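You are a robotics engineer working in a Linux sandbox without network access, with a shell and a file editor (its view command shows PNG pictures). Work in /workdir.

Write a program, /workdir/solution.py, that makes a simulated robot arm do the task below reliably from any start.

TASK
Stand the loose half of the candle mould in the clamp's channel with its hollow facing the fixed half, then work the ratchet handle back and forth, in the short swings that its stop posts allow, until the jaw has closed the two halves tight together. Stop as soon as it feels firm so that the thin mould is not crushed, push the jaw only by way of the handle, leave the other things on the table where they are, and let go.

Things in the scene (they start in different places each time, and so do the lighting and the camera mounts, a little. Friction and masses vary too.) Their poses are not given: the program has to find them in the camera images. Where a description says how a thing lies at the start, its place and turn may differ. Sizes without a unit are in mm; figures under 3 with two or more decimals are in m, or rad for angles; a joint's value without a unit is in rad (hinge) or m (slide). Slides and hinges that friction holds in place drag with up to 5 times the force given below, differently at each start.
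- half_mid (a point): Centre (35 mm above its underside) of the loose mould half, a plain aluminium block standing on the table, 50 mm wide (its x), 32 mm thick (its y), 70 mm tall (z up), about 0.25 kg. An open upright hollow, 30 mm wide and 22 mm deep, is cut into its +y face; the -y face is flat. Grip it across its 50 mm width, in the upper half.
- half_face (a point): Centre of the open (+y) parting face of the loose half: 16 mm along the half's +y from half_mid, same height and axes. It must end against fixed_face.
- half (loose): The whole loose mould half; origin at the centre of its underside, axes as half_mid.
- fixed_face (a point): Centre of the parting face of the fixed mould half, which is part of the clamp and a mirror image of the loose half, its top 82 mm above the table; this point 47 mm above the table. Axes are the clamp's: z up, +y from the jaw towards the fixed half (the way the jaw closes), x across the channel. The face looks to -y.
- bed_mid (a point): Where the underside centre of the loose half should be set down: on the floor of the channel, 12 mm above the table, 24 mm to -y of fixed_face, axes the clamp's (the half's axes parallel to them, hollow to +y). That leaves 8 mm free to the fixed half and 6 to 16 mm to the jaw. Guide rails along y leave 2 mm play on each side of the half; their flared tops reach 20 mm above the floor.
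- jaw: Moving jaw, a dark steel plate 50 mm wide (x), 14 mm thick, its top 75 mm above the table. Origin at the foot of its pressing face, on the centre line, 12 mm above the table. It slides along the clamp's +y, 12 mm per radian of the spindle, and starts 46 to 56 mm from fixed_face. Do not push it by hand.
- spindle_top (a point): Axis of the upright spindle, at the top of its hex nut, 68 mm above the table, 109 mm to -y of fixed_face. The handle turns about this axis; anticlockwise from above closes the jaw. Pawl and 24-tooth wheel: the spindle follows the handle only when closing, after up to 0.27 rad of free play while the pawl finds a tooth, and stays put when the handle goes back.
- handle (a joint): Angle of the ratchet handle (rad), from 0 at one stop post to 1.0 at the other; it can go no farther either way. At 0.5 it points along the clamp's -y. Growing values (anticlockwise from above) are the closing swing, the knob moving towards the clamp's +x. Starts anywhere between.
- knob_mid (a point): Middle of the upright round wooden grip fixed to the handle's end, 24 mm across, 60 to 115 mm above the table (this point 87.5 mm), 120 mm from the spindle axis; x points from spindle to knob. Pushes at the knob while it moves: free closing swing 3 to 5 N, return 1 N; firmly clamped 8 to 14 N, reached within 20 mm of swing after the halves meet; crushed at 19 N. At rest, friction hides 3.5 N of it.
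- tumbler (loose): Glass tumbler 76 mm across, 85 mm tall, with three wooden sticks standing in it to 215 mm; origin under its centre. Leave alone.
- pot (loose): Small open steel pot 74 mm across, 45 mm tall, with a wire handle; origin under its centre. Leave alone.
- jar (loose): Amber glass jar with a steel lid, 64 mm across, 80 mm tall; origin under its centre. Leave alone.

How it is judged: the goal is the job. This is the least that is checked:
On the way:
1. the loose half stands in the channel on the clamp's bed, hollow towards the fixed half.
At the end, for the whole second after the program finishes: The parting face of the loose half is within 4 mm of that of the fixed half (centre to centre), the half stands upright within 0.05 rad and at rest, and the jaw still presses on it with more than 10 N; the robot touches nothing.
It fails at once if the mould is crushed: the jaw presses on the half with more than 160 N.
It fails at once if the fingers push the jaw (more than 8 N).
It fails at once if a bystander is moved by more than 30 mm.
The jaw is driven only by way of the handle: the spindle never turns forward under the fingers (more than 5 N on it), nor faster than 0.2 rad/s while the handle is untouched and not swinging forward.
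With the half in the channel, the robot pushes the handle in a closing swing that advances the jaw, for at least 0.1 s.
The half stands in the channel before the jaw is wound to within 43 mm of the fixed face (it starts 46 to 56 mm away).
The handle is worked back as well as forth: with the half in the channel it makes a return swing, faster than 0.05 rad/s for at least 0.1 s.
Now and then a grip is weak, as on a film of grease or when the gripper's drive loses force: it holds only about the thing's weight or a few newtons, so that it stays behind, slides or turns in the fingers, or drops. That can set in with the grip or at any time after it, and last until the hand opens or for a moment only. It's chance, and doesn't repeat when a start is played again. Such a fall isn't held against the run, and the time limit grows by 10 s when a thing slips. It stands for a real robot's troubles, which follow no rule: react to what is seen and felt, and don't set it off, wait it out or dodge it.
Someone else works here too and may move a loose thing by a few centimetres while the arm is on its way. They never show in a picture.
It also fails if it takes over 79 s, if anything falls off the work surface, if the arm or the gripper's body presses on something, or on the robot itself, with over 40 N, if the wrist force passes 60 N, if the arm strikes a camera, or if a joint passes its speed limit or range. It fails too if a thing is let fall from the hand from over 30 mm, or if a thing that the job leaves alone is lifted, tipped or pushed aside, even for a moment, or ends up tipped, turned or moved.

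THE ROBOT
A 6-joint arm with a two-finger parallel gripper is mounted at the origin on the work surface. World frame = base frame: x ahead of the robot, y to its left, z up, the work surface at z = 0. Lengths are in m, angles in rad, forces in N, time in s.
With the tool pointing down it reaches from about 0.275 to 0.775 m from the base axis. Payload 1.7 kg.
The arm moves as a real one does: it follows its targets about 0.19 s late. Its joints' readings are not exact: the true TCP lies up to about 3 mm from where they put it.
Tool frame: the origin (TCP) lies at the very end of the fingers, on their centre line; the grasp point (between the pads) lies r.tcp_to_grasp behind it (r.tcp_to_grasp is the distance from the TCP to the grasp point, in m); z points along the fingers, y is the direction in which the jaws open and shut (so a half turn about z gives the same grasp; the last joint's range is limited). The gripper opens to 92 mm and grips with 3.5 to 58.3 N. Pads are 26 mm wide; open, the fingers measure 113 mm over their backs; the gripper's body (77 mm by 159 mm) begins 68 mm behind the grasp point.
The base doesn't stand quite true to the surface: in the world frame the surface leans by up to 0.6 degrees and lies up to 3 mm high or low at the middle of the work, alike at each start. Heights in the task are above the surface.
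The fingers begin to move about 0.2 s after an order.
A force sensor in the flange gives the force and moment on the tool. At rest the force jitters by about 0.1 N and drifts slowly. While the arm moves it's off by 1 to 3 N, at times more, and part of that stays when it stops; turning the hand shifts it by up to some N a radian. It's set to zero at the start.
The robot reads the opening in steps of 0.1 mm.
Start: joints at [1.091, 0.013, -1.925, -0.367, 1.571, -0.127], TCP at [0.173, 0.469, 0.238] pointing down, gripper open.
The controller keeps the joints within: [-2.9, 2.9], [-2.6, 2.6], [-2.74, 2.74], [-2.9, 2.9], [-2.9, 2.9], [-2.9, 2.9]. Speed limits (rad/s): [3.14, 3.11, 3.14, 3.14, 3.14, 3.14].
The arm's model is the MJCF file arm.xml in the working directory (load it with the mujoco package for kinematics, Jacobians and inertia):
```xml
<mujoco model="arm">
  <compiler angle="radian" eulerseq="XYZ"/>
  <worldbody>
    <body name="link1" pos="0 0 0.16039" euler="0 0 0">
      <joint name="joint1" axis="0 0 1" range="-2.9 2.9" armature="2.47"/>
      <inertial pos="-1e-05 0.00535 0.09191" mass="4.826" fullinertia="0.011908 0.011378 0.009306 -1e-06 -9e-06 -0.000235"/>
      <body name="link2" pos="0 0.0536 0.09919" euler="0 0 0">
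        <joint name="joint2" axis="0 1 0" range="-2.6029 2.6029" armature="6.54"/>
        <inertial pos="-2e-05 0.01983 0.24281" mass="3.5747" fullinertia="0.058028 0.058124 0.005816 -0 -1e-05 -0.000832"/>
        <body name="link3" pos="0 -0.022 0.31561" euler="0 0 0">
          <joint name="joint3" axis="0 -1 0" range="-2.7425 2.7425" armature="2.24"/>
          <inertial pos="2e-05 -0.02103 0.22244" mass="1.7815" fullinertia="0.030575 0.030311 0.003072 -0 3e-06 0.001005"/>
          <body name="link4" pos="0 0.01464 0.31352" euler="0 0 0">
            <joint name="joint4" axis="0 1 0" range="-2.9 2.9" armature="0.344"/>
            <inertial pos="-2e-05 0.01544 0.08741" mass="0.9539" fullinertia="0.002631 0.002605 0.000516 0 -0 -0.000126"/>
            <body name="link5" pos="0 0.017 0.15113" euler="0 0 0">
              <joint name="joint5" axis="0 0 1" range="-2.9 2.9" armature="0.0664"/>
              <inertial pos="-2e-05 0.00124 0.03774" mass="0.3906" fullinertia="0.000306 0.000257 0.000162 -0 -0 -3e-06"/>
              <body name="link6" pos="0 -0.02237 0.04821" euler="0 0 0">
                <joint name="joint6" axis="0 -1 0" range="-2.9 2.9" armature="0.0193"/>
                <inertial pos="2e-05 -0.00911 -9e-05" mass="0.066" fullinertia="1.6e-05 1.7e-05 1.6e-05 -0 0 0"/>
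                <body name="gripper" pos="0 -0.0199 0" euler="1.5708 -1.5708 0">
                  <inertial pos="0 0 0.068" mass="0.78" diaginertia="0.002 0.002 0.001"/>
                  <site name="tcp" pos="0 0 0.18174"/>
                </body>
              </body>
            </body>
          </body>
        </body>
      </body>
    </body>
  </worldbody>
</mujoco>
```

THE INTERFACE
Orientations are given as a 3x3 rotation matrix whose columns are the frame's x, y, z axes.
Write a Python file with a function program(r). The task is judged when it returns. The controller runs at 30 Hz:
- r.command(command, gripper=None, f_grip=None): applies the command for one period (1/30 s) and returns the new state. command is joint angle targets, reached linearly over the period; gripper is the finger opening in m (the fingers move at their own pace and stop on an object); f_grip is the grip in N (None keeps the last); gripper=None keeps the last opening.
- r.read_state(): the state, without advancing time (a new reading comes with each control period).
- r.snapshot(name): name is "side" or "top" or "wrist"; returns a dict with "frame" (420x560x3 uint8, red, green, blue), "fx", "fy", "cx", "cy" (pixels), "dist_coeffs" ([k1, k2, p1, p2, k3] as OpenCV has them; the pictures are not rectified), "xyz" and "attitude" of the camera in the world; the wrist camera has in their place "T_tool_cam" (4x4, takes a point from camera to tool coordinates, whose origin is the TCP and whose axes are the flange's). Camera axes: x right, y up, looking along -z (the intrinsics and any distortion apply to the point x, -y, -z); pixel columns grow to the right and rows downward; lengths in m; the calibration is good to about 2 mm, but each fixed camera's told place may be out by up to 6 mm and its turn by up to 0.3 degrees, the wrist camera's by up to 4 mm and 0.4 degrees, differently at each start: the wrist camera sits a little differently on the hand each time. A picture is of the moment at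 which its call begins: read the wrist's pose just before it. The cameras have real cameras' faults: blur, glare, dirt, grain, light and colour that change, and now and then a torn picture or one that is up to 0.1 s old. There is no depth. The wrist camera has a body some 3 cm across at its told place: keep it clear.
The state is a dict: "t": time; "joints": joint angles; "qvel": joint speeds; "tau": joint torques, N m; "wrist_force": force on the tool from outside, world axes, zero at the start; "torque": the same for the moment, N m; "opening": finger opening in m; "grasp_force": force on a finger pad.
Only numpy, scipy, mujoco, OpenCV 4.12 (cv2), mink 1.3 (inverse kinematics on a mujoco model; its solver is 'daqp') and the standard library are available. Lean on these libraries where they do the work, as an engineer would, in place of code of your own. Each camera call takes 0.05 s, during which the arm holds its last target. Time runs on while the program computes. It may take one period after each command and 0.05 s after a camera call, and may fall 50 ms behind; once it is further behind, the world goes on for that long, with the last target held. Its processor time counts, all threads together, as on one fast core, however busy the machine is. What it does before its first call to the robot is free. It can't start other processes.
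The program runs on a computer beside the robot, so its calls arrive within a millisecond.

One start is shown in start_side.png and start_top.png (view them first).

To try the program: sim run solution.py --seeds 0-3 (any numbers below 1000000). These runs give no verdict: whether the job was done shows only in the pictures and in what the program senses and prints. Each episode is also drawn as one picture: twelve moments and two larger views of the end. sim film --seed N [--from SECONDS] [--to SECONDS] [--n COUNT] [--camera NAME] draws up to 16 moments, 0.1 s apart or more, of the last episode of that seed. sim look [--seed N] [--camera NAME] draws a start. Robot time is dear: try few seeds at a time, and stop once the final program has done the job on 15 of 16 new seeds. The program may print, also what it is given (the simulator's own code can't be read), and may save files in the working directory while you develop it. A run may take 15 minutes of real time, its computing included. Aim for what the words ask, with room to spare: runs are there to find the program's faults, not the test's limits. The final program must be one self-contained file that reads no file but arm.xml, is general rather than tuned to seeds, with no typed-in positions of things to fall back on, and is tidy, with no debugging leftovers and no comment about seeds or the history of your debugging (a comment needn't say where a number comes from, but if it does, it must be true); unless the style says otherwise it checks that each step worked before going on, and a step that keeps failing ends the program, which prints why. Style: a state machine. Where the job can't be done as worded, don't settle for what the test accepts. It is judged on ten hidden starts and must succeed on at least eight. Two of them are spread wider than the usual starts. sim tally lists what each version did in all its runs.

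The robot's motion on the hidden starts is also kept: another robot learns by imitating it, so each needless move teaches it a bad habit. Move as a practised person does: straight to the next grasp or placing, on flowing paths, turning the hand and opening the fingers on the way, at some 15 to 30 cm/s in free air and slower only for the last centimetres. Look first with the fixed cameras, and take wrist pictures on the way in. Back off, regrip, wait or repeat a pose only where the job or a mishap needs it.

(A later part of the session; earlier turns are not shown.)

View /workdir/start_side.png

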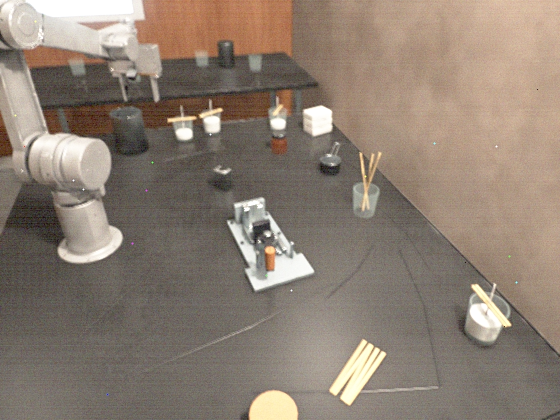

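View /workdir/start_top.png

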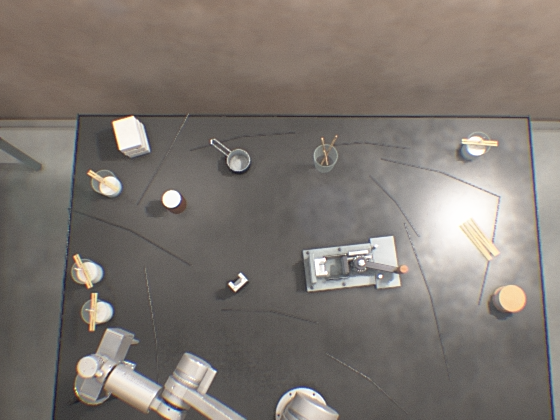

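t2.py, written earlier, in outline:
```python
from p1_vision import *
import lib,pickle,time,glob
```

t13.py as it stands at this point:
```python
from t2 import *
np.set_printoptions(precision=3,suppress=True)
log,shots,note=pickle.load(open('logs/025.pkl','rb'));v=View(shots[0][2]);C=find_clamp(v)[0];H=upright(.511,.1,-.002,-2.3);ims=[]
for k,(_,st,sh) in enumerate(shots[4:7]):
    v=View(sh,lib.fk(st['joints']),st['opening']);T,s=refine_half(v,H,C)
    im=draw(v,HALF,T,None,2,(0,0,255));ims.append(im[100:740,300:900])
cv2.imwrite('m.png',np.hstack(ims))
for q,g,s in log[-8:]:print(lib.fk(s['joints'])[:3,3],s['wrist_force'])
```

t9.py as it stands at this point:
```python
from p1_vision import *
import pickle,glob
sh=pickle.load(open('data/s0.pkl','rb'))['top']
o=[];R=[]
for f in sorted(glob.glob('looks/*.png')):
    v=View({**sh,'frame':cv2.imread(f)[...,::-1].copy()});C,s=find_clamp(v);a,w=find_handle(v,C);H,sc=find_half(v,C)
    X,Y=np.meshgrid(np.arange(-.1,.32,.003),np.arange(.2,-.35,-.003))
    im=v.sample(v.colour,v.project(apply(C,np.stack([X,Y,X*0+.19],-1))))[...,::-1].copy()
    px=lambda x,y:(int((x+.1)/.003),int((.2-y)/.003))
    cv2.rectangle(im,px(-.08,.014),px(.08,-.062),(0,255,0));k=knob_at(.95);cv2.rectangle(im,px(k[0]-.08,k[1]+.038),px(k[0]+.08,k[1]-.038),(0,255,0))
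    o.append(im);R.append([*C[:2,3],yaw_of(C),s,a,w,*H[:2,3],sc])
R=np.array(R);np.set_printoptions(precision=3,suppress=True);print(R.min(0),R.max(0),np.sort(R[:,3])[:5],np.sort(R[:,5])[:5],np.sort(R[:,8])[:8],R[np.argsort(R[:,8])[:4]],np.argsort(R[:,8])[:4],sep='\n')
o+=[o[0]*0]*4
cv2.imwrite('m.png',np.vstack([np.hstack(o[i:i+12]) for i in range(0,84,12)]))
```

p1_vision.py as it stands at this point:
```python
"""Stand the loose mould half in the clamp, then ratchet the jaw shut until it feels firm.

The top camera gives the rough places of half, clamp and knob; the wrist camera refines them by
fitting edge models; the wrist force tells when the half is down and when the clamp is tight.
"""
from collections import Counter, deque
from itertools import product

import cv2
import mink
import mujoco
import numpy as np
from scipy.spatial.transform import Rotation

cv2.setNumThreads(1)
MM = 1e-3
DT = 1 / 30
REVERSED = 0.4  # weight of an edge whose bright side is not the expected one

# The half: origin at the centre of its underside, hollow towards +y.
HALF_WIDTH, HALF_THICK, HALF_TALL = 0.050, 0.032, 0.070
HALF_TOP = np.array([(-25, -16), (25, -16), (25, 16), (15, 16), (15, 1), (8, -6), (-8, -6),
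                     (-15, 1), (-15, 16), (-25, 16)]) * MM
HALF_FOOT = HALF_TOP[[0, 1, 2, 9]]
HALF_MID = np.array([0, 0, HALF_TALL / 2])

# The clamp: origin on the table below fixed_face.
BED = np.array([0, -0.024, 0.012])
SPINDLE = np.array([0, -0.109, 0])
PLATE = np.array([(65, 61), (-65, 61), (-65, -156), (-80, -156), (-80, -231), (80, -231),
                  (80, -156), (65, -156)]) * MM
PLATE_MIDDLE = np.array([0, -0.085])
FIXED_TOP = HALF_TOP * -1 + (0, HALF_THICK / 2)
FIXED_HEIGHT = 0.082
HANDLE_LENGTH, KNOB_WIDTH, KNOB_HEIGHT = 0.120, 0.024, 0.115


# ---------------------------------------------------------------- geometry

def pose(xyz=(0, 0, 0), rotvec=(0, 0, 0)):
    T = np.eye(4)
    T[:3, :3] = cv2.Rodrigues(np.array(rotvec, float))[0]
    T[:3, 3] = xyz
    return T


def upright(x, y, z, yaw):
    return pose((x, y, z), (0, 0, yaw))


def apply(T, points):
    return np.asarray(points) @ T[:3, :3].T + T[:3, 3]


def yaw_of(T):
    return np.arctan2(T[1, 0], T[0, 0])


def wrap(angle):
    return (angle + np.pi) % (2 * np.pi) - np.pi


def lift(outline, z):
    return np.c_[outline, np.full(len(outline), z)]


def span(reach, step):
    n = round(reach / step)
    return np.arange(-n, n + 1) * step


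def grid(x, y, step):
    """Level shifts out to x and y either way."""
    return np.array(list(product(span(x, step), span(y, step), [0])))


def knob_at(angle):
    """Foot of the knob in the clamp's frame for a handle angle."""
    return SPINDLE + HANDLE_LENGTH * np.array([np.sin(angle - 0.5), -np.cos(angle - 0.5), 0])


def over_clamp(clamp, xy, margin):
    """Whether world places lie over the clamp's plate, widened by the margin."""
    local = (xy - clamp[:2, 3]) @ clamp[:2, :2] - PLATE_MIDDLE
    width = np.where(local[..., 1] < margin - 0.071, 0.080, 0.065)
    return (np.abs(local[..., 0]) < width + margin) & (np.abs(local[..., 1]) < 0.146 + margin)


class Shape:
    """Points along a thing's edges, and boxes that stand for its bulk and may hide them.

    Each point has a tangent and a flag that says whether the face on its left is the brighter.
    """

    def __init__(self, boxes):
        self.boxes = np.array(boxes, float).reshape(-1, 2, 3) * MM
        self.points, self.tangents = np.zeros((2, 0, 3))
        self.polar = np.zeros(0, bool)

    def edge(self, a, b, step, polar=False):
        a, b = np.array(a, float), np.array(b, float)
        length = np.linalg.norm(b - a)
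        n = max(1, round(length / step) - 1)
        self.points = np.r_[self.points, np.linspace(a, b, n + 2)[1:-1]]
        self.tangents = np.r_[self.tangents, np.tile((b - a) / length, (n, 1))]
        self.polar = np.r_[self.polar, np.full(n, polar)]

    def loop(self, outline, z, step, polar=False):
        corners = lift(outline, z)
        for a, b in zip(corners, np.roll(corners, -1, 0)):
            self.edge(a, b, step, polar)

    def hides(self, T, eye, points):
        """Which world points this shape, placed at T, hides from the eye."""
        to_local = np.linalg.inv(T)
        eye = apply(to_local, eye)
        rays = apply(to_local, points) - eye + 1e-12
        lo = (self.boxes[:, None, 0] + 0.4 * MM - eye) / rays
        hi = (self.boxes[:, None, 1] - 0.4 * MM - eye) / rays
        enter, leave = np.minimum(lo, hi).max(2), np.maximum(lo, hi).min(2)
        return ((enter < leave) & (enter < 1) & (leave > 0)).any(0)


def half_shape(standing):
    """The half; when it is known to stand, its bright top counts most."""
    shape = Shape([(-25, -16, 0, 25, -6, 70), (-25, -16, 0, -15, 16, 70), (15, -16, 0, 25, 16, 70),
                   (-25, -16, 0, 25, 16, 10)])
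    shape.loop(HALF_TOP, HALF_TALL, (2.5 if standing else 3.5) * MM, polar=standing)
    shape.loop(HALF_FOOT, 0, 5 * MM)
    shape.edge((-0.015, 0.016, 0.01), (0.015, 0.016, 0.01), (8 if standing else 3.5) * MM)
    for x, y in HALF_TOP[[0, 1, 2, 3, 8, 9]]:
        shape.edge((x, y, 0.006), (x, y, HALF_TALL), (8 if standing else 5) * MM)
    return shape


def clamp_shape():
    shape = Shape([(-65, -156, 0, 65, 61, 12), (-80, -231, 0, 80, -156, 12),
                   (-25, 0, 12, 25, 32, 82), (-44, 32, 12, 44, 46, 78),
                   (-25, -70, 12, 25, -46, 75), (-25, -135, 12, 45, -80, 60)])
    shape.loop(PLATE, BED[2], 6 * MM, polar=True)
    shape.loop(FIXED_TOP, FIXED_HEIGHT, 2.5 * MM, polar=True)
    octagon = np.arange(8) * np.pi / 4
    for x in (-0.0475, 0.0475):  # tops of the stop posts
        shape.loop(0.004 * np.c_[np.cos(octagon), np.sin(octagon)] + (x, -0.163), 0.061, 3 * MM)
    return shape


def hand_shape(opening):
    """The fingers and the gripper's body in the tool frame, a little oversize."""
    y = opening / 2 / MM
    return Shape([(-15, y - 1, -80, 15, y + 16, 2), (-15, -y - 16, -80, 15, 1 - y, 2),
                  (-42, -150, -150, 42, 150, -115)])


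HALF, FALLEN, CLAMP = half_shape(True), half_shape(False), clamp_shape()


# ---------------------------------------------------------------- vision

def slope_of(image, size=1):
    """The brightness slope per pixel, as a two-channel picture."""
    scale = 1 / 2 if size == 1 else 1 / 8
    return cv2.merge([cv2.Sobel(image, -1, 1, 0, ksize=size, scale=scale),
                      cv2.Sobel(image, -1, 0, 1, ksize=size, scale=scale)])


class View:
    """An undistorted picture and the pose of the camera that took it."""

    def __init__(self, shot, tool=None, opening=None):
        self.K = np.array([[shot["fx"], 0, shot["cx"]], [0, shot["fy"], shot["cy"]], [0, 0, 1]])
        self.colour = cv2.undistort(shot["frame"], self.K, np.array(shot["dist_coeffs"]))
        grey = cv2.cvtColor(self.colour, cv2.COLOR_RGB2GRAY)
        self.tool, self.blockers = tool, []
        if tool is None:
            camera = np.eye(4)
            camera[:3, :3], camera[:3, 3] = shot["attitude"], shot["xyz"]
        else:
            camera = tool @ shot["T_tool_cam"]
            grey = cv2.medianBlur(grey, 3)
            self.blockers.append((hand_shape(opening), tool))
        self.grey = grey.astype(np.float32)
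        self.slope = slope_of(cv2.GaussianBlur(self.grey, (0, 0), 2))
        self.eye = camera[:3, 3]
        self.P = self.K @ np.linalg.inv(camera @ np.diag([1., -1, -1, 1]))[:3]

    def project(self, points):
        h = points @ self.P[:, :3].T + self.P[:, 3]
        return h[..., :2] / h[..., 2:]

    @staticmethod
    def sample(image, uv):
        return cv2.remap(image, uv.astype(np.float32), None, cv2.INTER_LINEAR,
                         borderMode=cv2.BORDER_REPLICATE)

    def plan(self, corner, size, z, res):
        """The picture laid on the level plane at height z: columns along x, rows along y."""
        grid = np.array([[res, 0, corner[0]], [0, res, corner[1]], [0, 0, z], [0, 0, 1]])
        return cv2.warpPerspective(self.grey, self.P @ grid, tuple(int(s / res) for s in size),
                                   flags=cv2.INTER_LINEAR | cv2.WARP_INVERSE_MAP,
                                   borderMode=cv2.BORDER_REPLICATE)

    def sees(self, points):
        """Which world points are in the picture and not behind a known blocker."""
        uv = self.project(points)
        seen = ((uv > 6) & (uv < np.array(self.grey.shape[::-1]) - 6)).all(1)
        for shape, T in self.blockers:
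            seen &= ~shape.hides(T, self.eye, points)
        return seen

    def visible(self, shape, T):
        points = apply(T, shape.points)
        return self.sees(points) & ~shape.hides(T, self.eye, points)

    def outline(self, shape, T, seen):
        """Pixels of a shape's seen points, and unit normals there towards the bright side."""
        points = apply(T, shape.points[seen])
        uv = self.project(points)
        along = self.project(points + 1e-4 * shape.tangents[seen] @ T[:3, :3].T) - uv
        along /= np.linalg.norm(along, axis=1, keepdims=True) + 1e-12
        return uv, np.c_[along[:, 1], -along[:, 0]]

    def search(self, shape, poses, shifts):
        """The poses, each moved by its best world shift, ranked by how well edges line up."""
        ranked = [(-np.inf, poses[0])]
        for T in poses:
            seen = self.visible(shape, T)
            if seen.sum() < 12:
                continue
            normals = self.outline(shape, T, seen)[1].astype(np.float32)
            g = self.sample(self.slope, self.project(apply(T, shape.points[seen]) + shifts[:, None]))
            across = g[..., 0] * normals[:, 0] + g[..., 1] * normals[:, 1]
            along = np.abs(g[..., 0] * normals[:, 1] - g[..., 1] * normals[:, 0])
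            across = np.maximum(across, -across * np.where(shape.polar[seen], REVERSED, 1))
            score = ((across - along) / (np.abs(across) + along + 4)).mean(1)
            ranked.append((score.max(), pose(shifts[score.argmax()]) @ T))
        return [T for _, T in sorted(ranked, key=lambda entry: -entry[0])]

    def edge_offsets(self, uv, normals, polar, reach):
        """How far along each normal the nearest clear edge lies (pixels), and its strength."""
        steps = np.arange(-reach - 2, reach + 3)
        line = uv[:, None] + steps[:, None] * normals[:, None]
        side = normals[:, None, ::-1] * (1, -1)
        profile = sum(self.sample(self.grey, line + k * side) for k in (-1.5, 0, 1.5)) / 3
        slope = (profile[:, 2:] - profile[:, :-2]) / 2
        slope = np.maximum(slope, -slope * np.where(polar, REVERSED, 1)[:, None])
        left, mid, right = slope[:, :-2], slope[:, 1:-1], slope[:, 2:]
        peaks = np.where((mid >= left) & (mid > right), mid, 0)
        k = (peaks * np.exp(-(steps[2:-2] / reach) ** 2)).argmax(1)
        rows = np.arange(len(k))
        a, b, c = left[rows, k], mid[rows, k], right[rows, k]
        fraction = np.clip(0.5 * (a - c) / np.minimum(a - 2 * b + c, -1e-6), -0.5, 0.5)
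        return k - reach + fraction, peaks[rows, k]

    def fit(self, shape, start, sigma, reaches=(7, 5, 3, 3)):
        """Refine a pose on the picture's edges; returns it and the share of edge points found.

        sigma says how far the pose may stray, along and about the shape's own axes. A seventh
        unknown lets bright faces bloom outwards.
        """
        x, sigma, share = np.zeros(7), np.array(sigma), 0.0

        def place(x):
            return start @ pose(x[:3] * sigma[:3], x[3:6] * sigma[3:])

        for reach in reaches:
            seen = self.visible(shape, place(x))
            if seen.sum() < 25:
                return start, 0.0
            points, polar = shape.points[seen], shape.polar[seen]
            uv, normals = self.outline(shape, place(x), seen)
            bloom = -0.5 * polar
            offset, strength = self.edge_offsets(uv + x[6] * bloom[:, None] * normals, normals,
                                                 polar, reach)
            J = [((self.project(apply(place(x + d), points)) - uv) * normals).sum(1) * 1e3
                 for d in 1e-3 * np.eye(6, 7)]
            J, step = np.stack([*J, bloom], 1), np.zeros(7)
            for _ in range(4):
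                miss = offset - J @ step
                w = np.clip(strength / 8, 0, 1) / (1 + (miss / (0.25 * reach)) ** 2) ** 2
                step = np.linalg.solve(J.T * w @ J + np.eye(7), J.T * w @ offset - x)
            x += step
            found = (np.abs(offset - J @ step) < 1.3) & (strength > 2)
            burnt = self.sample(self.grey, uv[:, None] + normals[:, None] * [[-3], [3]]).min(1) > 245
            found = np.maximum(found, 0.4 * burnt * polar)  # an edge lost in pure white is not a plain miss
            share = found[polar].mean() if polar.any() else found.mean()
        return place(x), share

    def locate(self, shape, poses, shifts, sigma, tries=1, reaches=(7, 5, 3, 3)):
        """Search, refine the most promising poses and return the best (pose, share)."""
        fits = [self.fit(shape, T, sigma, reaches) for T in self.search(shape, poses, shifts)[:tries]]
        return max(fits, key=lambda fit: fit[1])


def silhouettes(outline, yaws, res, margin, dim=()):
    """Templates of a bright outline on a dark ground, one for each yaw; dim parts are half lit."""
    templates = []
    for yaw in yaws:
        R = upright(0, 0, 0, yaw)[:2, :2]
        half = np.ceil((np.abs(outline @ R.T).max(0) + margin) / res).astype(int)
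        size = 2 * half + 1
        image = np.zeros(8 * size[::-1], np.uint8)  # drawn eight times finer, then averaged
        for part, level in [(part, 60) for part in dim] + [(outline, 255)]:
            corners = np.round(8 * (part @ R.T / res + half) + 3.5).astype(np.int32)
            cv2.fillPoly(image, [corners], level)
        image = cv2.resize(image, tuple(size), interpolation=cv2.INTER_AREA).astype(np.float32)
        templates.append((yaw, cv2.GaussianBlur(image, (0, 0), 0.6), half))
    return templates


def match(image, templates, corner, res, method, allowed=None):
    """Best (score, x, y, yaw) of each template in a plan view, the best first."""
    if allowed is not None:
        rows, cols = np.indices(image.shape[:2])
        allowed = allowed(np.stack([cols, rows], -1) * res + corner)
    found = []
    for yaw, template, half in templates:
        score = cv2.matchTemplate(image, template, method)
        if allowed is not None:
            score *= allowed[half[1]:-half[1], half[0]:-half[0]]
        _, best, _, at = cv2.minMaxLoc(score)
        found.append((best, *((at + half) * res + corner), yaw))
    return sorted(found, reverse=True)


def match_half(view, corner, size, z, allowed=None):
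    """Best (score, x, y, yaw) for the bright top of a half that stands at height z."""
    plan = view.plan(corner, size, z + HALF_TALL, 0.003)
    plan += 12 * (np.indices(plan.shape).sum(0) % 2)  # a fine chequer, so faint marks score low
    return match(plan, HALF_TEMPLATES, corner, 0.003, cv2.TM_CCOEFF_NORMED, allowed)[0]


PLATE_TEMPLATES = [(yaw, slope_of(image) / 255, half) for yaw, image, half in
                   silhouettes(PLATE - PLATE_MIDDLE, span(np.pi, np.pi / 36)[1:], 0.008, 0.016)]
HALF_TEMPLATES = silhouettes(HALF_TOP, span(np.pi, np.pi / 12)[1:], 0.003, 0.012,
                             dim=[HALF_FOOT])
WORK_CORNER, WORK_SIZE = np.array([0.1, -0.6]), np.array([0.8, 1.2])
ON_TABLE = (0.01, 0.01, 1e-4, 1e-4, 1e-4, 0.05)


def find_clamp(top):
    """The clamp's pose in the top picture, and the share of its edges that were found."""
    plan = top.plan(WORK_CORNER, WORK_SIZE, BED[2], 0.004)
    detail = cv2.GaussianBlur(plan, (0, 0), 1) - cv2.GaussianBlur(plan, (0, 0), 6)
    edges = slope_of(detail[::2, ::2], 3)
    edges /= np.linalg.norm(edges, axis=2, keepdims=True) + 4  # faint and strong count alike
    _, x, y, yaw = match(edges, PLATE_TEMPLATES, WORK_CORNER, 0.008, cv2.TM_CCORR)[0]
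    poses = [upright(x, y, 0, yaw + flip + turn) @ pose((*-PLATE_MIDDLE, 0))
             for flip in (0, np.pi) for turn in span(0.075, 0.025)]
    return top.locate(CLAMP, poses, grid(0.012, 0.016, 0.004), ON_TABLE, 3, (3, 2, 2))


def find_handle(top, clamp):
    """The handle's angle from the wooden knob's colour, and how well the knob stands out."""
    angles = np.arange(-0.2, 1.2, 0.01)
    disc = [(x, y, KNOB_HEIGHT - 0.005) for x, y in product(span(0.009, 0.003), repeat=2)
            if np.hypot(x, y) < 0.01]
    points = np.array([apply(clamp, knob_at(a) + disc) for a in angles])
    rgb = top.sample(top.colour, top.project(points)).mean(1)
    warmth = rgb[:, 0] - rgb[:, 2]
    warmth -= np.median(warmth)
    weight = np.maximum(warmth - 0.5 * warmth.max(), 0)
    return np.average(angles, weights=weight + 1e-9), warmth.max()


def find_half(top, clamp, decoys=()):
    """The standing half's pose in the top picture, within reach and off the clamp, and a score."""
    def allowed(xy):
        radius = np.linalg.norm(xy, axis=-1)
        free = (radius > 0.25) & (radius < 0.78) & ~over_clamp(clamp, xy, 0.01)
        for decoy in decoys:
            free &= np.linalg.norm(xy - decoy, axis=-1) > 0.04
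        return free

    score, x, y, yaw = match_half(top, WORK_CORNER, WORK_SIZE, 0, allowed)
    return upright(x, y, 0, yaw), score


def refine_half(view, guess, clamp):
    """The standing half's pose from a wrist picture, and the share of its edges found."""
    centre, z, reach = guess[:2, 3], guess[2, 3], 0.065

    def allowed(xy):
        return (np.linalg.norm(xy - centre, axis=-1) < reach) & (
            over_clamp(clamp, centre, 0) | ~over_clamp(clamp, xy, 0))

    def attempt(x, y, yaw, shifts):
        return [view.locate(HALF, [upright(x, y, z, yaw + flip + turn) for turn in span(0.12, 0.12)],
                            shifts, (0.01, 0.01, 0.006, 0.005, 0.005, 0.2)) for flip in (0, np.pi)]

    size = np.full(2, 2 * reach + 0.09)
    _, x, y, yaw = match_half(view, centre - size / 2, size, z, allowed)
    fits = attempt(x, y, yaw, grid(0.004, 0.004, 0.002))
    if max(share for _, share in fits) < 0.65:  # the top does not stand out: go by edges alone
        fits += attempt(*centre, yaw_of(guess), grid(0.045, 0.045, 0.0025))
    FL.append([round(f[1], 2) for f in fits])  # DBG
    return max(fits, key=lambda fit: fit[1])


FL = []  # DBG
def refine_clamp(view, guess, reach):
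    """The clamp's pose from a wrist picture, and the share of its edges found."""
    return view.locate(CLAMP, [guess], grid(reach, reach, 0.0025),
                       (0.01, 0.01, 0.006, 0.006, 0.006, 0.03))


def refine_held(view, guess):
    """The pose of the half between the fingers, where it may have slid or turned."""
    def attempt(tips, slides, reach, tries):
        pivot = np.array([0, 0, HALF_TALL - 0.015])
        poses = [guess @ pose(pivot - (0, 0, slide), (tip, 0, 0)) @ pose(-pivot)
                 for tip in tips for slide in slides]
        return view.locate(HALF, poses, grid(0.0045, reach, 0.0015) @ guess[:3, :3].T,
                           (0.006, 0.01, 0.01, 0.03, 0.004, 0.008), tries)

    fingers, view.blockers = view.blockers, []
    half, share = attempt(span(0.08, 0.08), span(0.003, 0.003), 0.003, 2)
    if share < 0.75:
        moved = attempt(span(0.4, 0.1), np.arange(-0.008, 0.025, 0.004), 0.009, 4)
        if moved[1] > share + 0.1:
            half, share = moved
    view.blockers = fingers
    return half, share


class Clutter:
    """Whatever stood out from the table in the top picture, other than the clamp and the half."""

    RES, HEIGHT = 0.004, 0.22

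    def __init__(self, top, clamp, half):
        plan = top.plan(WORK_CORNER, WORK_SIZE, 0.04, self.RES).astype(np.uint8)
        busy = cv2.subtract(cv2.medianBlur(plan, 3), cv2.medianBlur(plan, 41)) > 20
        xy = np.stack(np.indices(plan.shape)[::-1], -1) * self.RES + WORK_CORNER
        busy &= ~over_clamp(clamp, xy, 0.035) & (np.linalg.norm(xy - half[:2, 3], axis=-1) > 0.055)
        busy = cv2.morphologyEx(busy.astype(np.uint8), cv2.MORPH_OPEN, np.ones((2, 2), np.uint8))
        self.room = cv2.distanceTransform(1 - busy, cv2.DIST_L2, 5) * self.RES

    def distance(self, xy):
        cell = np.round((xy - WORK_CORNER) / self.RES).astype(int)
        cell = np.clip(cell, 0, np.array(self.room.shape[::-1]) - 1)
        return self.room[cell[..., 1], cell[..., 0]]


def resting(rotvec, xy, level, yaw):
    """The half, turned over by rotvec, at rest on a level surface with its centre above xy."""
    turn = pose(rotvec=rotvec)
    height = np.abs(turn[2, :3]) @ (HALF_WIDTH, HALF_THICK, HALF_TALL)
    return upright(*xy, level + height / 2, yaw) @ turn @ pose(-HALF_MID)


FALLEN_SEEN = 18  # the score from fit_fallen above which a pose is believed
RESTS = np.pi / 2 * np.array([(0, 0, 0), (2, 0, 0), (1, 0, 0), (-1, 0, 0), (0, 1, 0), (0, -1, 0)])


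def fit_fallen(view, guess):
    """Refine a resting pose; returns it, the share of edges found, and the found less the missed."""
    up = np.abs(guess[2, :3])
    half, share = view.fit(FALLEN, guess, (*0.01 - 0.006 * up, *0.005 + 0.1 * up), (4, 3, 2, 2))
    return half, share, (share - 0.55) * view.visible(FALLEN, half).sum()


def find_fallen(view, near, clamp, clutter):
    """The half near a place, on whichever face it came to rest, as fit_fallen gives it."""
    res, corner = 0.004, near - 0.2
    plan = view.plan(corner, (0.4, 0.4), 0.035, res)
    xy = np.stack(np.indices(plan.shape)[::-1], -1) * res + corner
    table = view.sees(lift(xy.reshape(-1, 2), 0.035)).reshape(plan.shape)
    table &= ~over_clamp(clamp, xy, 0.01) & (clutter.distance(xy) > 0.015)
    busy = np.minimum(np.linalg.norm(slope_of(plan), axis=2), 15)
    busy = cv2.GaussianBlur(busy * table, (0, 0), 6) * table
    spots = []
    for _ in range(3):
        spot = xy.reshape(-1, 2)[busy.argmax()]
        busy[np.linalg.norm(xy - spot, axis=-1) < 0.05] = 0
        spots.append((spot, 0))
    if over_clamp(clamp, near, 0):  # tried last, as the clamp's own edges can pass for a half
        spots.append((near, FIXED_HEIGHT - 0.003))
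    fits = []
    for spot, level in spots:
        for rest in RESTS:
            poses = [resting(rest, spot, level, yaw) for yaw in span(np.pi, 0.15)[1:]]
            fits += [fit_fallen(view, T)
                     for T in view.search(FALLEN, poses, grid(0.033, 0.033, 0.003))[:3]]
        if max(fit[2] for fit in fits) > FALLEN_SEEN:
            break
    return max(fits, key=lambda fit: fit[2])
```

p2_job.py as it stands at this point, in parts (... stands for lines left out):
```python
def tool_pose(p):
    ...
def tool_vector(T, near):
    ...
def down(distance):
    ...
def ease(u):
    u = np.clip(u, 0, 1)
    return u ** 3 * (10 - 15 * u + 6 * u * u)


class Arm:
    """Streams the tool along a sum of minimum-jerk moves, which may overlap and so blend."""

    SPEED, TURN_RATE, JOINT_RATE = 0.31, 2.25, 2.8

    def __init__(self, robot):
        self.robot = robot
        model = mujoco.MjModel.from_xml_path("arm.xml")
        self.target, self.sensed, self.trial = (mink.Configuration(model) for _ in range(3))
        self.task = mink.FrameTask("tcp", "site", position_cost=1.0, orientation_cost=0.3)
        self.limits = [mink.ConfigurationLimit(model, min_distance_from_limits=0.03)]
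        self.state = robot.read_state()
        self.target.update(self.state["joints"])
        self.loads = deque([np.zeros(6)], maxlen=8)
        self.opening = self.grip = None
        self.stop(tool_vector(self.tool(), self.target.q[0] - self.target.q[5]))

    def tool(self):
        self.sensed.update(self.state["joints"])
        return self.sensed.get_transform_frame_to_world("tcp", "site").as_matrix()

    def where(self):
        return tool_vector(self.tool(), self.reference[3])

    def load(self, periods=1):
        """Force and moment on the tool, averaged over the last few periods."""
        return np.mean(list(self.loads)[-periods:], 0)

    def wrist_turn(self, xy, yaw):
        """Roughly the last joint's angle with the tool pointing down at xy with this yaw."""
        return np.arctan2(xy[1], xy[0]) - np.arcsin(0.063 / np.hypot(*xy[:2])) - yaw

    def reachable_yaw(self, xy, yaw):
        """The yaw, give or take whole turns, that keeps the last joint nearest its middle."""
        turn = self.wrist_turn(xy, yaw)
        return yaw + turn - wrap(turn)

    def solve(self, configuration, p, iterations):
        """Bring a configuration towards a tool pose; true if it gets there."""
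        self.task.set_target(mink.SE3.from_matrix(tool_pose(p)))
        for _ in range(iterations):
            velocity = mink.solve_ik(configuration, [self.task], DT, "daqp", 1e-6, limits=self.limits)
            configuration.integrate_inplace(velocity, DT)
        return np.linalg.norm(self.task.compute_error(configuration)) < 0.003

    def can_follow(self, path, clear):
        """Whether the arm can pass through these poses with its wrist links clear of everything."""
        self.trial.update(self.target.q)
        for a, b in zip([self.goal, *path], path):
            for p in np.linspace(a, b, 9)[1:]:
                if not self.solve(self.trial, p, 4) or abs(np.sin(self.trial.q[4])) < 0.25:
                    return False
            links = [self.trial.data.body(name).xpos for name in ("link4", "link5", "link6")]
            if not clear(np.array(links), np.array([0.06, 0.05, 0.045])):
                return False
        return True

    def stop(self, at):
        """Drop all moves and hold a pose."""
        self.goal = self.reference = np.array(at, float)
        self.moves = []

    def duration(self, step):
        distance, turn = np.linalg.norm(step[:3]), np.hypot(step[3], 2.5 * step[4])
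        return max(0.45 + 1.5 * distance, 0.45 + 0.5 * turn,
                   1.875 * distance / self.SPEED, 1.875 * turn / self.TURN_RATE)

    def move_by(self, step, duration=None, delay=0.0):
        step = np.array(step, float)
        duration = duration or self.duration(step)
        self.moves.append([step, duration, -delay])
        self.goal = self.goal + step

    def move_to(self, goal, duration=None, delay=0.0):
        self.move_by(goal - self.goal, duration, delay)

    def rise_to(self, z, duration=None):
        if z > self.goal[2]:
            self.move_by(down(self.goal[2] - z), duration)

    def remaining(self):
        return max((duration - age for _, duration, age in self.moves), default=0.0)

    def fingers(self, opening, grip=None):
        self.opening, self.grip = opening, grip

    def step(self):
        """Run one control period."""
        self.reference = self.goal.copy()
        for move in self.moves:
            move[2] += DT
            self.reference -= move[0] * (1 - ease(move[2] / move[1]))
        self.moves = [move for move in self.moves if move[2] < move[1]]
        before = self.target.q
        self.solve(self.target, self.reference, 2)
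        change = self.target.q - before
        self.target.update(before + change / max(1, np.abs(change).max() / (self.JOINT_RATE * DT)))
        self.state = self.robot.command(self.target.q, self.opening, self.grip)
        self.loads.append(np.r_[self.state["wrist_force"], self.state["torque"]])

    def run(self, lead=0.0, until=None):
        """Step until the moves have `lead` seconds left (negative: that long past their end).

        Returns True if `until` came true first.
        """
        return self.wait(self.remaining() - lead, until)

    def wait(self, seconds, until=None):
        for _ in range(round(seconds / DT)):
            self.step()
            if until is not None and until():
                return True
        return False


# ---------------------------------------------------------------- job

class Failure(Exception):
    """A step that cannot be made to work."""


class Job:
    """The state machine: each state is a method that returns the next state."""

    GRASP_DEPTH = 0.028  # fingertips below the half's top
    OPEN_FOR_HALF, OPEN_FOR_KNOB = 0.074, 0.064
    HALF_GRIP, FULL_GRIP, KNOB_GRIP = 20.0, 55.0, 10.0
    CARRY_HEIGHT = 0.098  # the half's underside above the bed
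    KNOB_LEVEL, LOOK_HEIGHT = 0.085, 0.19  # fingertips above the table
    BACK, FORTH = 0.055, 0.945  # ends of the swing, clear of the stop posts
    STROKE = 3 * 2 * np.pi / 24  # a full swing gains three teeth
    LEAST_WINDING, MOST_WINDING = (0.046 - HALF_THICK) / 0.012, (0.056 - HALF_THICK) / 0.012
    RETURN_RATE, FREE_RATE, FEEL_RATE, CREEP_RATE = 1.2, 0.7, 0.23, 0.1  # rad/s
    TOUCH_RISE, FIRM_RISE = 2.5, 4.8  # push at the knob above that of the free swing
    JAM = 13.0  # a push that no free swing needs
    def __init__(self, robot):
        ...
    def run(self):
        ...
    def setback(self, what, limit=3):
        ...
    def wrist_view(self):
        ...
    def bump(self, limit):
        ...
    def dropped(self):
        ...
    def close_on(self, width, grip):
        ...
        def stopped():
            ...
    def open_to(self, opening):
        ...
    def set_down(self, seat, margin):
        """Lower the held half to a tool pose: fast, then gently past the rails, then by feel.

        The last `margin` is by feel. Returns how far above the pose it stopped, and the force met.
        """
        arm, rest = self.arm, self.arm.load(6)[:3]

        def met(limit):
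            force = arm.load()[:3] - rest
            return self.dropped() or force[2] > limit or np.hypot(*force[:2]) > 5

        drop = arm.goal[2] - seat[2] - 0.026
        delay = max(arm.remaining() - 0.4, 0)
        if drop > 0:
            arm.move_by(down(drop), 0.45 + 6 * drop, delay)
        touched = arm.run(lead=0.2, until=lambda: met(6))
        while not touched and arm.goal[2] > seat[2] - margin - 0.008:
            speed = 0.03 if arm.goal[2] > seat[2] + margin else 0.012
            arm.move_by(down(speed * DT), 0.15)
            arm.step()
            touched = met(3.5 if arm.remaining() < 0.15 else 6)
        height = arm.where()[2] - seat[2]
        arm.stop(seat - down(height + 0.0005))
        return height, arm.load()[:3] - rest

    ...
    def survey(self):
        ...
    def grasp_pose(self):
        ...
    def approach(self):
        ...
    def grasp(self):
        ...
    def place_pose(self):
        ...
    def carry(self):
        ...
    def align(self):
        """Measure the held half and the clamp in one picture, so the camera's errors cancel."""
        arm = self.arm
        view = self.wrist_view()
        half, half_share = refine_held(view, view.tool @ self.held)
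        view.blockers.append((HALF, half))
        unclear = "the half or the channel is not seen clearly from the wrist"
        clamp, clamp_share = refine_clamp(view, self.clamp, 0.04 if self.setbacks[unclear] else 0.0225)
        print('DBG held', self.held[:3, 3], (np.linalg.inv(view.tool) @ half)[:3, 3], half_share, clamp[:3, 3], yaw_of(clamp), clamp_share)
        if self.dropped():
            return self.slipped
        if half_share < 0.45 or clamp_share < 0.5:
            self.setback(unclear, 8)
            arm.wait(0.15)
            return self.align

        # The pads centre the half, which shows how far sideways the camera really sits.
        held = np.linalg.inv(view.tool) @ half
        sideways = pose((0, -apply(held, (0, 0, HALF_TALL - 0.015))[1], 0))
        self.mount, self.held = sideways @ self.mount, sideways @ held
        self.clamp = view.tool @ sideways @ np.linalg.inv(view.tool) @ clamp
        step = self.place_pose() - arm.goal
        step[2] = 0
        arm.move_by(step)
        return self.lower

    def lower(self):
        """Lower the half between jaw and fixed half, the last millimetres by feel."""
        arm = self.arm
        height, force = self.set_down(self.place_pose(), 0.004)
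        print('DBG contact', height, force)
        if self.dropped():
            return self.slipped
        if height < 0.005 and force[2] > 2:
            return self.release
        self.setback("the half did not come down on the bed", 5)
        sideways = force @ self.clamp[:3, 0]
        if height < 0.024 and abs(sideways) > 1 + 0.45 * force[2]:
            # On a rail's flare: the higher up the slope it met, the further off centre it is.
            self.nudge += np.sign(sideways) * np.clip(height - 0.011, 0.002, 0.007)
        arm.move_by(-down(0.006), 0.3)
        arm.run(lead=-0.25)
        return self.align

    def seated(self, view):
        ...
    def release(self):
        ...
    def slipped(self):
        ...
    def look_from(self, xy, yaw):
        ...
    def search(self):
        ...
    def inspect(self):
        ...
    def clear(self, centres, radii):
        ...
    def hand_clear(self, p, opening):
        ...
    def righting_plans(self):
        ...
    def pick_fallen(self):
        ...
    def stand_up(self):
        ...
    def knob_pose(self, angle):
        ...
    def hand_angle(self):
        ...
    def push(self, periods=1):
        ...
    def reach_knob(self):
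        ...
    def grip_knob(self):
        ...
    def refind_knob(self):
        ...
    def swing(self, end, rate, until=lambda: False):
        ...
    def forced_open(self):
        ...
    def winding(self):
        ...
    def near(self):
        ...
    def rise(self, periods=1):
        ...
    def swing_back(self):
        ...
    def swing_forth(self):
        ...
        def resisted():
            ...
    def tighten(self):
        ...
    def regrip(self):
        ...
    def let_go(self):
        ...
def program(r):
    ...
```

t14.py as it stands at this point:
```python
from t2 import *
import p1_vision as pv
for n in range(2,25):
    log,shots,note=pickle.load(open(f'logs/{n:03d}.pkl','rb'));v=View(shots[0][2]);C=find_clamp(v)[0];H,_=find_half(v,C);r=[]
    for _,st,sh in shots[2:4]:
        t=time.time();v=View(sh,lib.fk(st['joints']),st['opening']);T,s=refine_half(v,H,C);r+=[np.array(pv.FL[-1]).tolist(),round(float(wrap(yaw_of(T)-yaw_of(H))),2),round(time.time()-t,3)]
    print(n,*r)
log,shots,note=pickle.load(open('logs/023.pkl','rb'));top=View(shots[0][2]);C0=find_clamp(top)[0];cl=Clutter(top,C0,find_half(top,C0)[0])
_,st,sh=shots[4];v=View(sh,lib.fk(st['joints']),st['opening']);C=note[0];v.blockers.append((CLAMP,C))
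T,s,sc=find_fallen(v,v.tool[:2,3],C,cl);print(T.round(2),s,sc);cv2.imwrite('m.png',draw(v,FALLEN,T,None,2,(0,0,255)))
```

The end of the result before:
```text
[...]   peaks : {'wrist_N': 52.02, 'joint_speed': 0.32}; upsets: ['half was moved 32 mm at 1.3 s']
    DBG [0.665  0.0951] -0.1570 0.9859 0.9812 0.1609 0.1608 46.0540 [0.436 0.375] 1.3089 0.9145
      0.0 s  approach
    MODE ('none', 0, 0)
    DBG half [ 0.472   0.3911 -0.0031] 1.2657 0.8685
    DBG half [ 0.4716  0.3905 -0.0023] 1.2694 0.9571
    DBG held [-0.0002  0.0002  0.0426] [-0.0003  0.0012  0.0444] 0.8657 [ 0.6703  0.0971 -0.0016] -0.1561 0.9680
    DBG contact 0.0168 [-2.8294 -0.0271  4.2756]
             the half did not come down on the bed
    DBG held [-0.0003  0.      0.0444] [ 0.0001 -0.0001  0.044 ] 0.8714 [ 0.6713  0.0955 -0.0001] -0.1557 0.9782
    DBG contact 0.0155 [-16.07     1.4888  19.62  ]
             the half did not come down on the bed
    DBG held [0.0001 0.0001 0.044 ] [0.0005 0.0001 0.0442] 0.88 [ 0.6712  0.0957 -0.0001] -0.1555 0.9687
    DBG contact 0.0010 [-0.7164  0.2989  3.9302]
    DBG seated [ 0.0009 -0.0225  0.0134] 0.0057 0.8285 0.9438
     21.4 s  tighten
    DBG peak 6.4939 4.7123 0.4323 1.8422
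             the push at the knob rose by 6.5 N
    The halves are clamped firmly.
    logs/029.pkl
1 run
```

```bash
cd /workdir; cat > t13.py <<'E'
from t2 import *
np.set_printoptions(precision=4,suppress=True)
log,shots,note=pickle.load(open('logs/028.pkl','rb'));v=View(shots[0][2]);C=find_clamp(v)[0];ims=[]
for k,(_,st,sh) in enumerate([shots[-6],shots[-3],shots[-2]]):
    v=View(sh,lib.fk(st['joints']),st['opening']);g=note[0]@pose(BED);g[:3,3]=apply(v.tool,(0,0,.04));H,_=refine_held(v,g);v.blockers.append((HALF,H));T,s=refine_clamp(v,C,.0225);print(T[:3,3],s)
    im=draw(v,CLAMP,T,None,2,(0,0,255));ims.append(im[0:740,300:900])
cv2.imwrite('m.png',np.hstack(ims))
log,shots,note=pickle.load(open('logs/029.pkl','rb'));i=np.argmax([np.linalg.norm(s['wrist_force']) for q,g,s in log])
for q,g,s in log[i-7:i+6]:print(round(s['t'],2),lib.fk(q)[2,3].round(4),lib.fk(s['joints'])[:3,3],s['wrist_force'])
# bolts
o,l=pickle.load(open('survey.pkl','rb'));C=find_clamp(View(o[0][0]))[0];ims=[]
for i in (4,6,8,9,12):
    s,q,op=o[i];v=View(s,lib.fk(q),op);T,_=refine_clamp(v,C,.02)
    X,Y=np.meshgrid(np.arange(-.075,.075,.0004),np.arange(.07,-.16,-.0004));ims.append(v.sample(v.colour,v.project(apply(T,np.stack([X,Y,X*0+.016],-1))))[...,::-1])
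cv2.imwrite('m2.png',np.hstack(ims))
E
python t13.py
```

View /workdir/m.png

View /workdir/m2.png

```text
[0.6233 0.1328 0.0009] 0.868686868686869
[0.624  0.122  0.0023] 0.9042735042735044
[0.6237 0.1224 0.0021] 0.8888888888888888
8.67 0.07 [0.6739 0.0723 0.0794] [-4.0508 -3.9285 -2.1942]
8.7 0.069 [0.6741 0.0721 0.079 ] [-3.8881 -4.1437 -2.1804]
8.73 0.068 [0.6741 0.0719 0.078 ] [-3.7534 -3.7181 -2.3613]
8.77 0.067 [0.6739 0.0718 0.0766] [-4.3757 -4.505  -2.9616]
8.8 0.066 [0.6735 0.0717 0.0748] [-4.28   -4.7147 -2.5616]
8.83 0.065 [0.6732 0.0716 0.073 ] [-3.8788 -4.5178 -1.8392]
8.87 0.064 [0.6729 0.0717 0.0714] [-20.4295  -3.042   17.1143]
8.9 0.072 [0.673  0.0721 0.0709] [-44.0018  -1.2925  39.869 ]
8.93 0.0724 [0.6731 0.0721 0.0709] [-43.235   -1.9755  39.4455]
8.97 0.0732 [0.6732 0.0721 0.0709] [-42.535   -1.9922  37.5041]
9.0 0.0743 [0.6731 0.0721 0.0709] [-40.3638  -2.0063  34.1889]
9.03 0.0755 [0.673 0.072 0.071] [-29.584   -2.6569  22.9053]
9.07 0.0767 [0.6729 0.072  0.0711] [-16.6633  -2.8344  12.1151]
```

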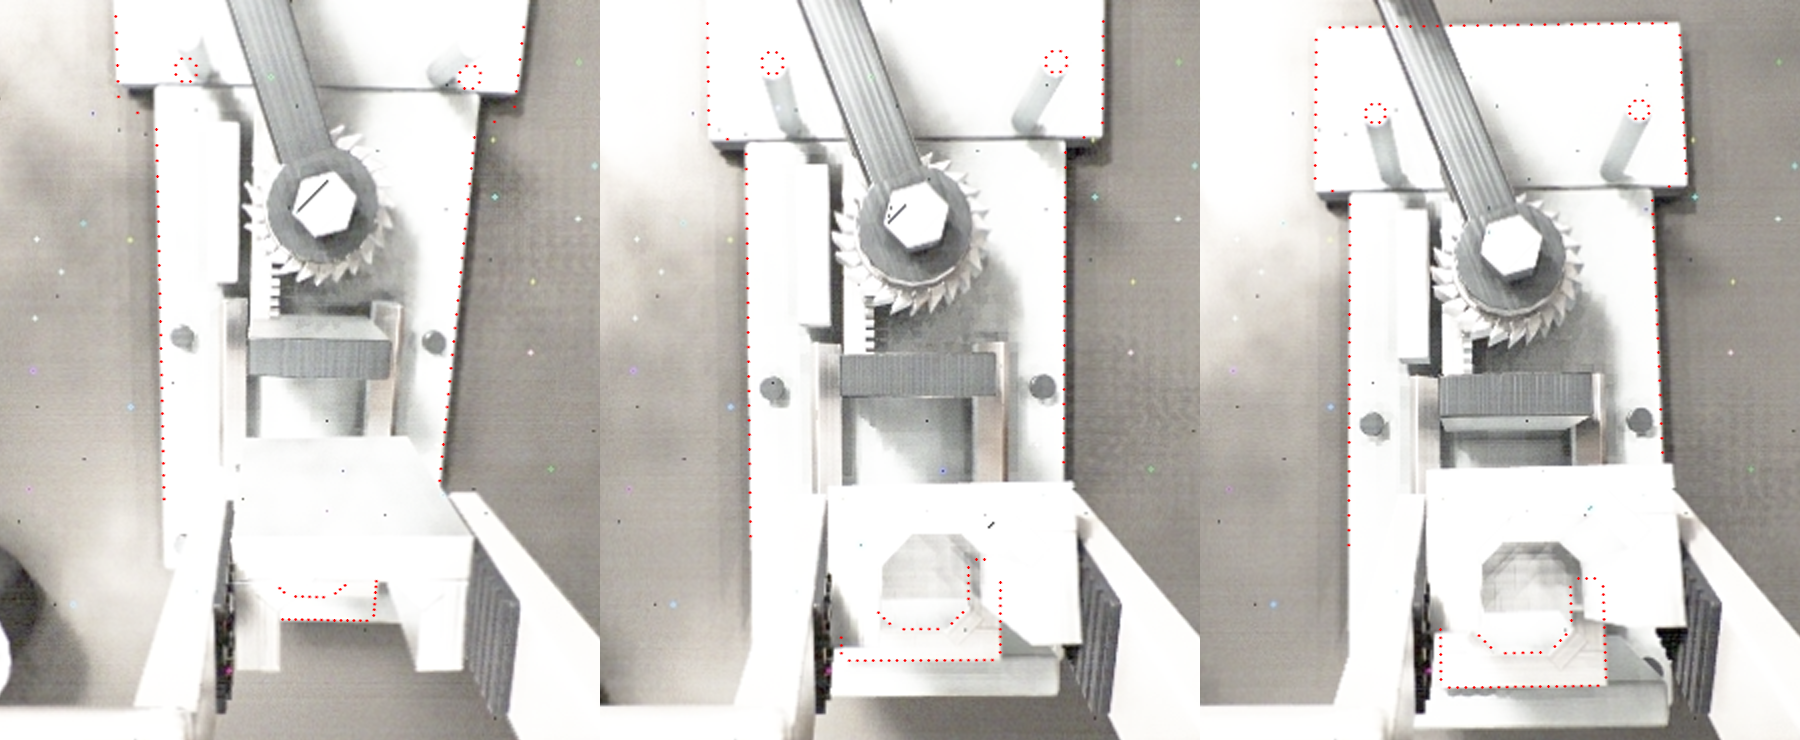

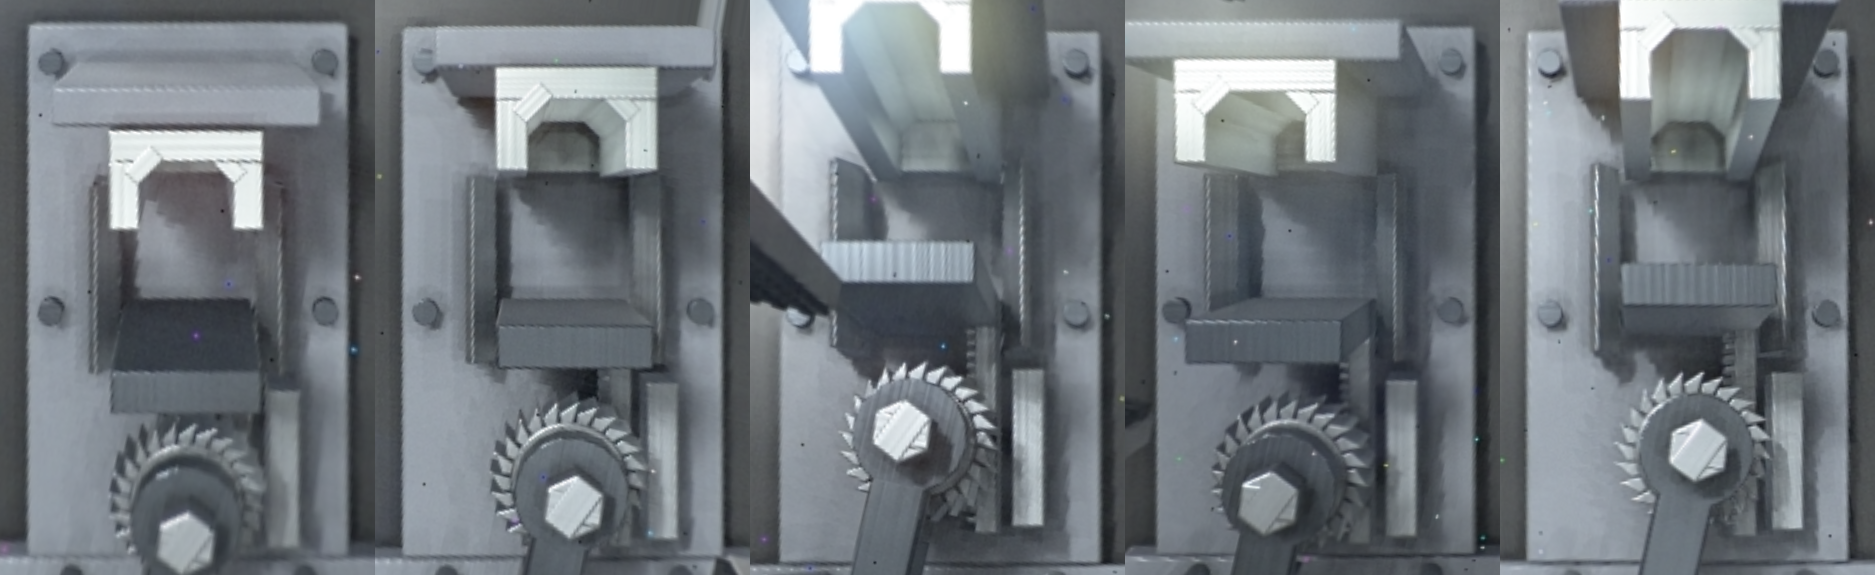

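```bash
cd /workdir; python - <<'E'
def rep(a,b,n=1):
    global s
    assert s.count(a)==n,(s.count(a),a)
    s=s.replace(a,b)
def cut(a,b,new):
    global s
    i=s.index(a);j=s.index(b,i);s=s[:i]+new+s[j:]
s=open('p1_vision.py').read()
cut("    octagon = ","    return shape",'''    shape.edge((-0.044, 0.046, 0.078), (0.044, 0.046, 0.078), 5 * MM)  # back wall
    for side in (-1, 1):
        shape.edge((side * 0.03, -0.156, BED[2]), (side * 0.08, -0.156, BED[2]), 5 * MM)  # seam
        shape.disc((side * 0.0475, -0.163, 0.061), 0.004, 8, bright=True)  # stop post
        for y in (0.045, -0.055):
            shape.disc((side * 0.055, y, 0.016), 0.0047, 12, bright=False)  # bolt head
    shape.disc(SPINDLE + (0, 0, 0.068), 0.0103, 16, bright=True)  # nut
''')
rep('''    def hides(self''','''    def disc(self, centre, radius, count, bright):
        angles = np.linspace(0, 2 * np.pi if bright else -2 * np.pi, count, endpoint=False)
        corners = radius / np.cos(np.pi / count) * np.c_[np.cos(angles), np.sin(angles)]
        self.loop(corners + centre[:2], centre[2], radius, polar=True)

    def hides(self''')
rep("clamp_shape()\n\n\n# ---","clamp_shape()\nHALF_BULK = Shape([(-27, -18, 0, 27, 18, 70)])\n\n\n# ---")
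open('p1_vision.py','w').write(s)
s=open('p2_job.py').read()
rep("view.blockers.append((HALF, half))","view.blockers.append((HALF_BULK, half))")
rep("= 20.0, 55.0","= 15.0, 55.0")
rep("speed = 0.03 if","speed = 0.025 if")
rep("abs(sideways) > 1 + 0.45 * force[2]","abs(sideways) > 0.5 + 0.4 * force[2]")
open('p2_job.py','w').write(s)
E
cat > t16.py <<'E'
from t2 import *
np.set_printoptions(precision=1,suppress=True,linewidth=200)
rng=np.random.default_rng(0)
for n in list(range(2,30)):
    log,shots,note=pickle.load(open(f'logs/{n:03d}.pkl','rb'));C0,s0=find_clamp(View(shots[0][2]))
    W=[s for s in shots if s[0]=='wrist' and abs(s[1]['opening']-.05)<.002]
    if not W or not note: continue
    _,st,sh=W[0];v=View(sh,lib.fk(st['joints']),st['opening']);g=note[0]@pose(BED);g[:3,3]=apply(v.tool,(0,0,.043));H,sh_=refine_held(v,g);v.blockers.append((HALF_BULK,H))
    E=[];S=[]
    for k in range(8):
        t=time.time();T,s=refine_clamp(v,C0@upright(*rng.uniform(-.008,.008,2)*(k>0),0,rng.normal()*.006),.0225);dt=time.time()-t;E.append((np.linalg.inv(note[0])@T)[:3,3]*1e3);S.append(s)
    # score margin along y
    E=np.array(E);alt=[v.fit(CLAMP,T@pose((0,d,0)),(0.01,0.01,0.006,0.006,0.006,0.03)) for d in(-.014,-.009,.009,.014)];alt=max([s for A,s in alt if np.linalg.norm(A[:2,3]-T[:2,3])>.004]+[0])
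    print(n,'cfg',int(v.tool[1,0]>0),round(s0,2),E.mean(0),np.ptp(E,axis=0),round(min(S),2),'alt',round(alt,2),'held',round(sh_,2),round(dt,3))
E
OMP_NUM_THREADS=1 python t16.py;  OMP_NUM_THREADS=1 python t9.py | head -5
```

```text
2 cfg 1 0.96 [-3.1  0.6  2.1] [0. 0. 0.] 0.96 alt 0.59 held 0.81 0.01
3 cfg 1 0.94 [-0.1  0.3 -0.1] [0. 0. 0.] 0.94 alt 0.55 held 0.79 0.009
4 cfg 0 0.95 [-0.4 -0.9  1.5] [0. 0. 0.] 0.87 alt 0.67 held 0.91 0.009
5 cfg 1 0.99 [0.5 0.2 1. ] [0. 0. 0.] 0.97 alt 0.6 held 0.77 0.01
7 cfg 1 0.97 [-1.7  0.3  1. ] [0. 0. 0.] 0.91 alt 0.62 held 1.0 0.01
8 cfg 1 0.98 [-0.8  0.2  0.8] [0. 0. 0.] 0.97 alt 0.62 held 0.74 0.01
9 cfg 0 0.99 [-0.8 -0.9  1. ] [0.  0.  0.2] 0.93 alt 0.69 held 0.94 0.009
10 cfg 1 0.98 [1.6 0.3 1.4] [0. 0. 0.] 0.96 alt 0.55 held 0.9 0.011
11 cfg 0 0.87 [-1.1 -0.2  1.4] [0. 0. 0.] 0.9 alt 0.74 held 0.94 0.009
12 cfg 0 0.97 [ 2.8 -0.2  1. ] [0.1 0.9 1.3] 0.87 alt 0.69 held 0.93 0.008
13 cfg 1 0.97 [-0.7  0.4  1.7] [0.  0.  0.1] 0.91 alt 0.61 held 0.88 0.014
14 cfg 0 0.99 [-1.8 -1.6  1.9] [0. 0. 0.] 0.89 alt 0.73 held 0.89 0.01
15 cfg 0 0.99 [-0.4 -0.1  1.4] [0. 0. 0.] 0.87 alt 0.72 held 0.9 0.01
16 cfg 0 0.99 [-0.3 -0.1  1.4] [0.  0.1 0. ] 0.87 alt 0.69 held 0.93 0.01
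17 cfg 0 0.99 [0.1 0.5 0.1] [0.  0.2 0.2] 0.8 alt 0.71 held 0.94 0.009
18 cfg 0 0.98 [-0.1  0.1  1.4] [0. 0. 0.] 0.86 alt 0.7 held 0.9 0.009
20 cfg 1 0.94 [-0.7  0.2  0.8] [0. 0. 0.] 0.88 alt 0.56 held 0.88 0.011
21 cfg 1 0.96 [-2.8  0.3  1.2] [0. 0. 0.] 0.97 alt 0.55 held 0.81 0.01
22 cfg 1 0.99 [1.1 0.4 2.1] [0. 0. 0.] 0.99 alt 0.61 held 0.83 0.01
24 cfg 0 0.99 [-1.   0.3  0.7] [0. 0. 0.] 0.88 alt 0.75 held 0.81 0.009
26 cfg 0 0.99 [-0.9  0.3  1. ] [0. 0. 0.] 0.88 alt 0.7 held 0.89 0.009
27 cfg 1 0.98 [ 1.9  0.2 -0. ] [0. 0. 0.] 0.93 alt 0.53 held 0.89 0.01
28 cfg 0 0.98 [ 0.3 -0.6  2.3] [0.1 0.6 0.7] 0.85 alt 0.77 held 0.7 0.01
29 cfg 0 0.99 [-1.   0.2  0.8] [0. 0. 0.] 0.88 alt 0.69 held 0.87 0.009
[ 0.409 -0.118 -0.287  0.903  0.002 28.581  0.364  0.12   0.726]
[ 0.691  0.183  0.234  1.     0.993 99.959  0.655  0.417  0.951]
[0.903 0.937 0.94  0.942 0.943]
[28.581 30.068 32.297 39.635 42.514]
[0.726 0.821 0.824 0.826 0.828 0.837 0.841 0.846]
```

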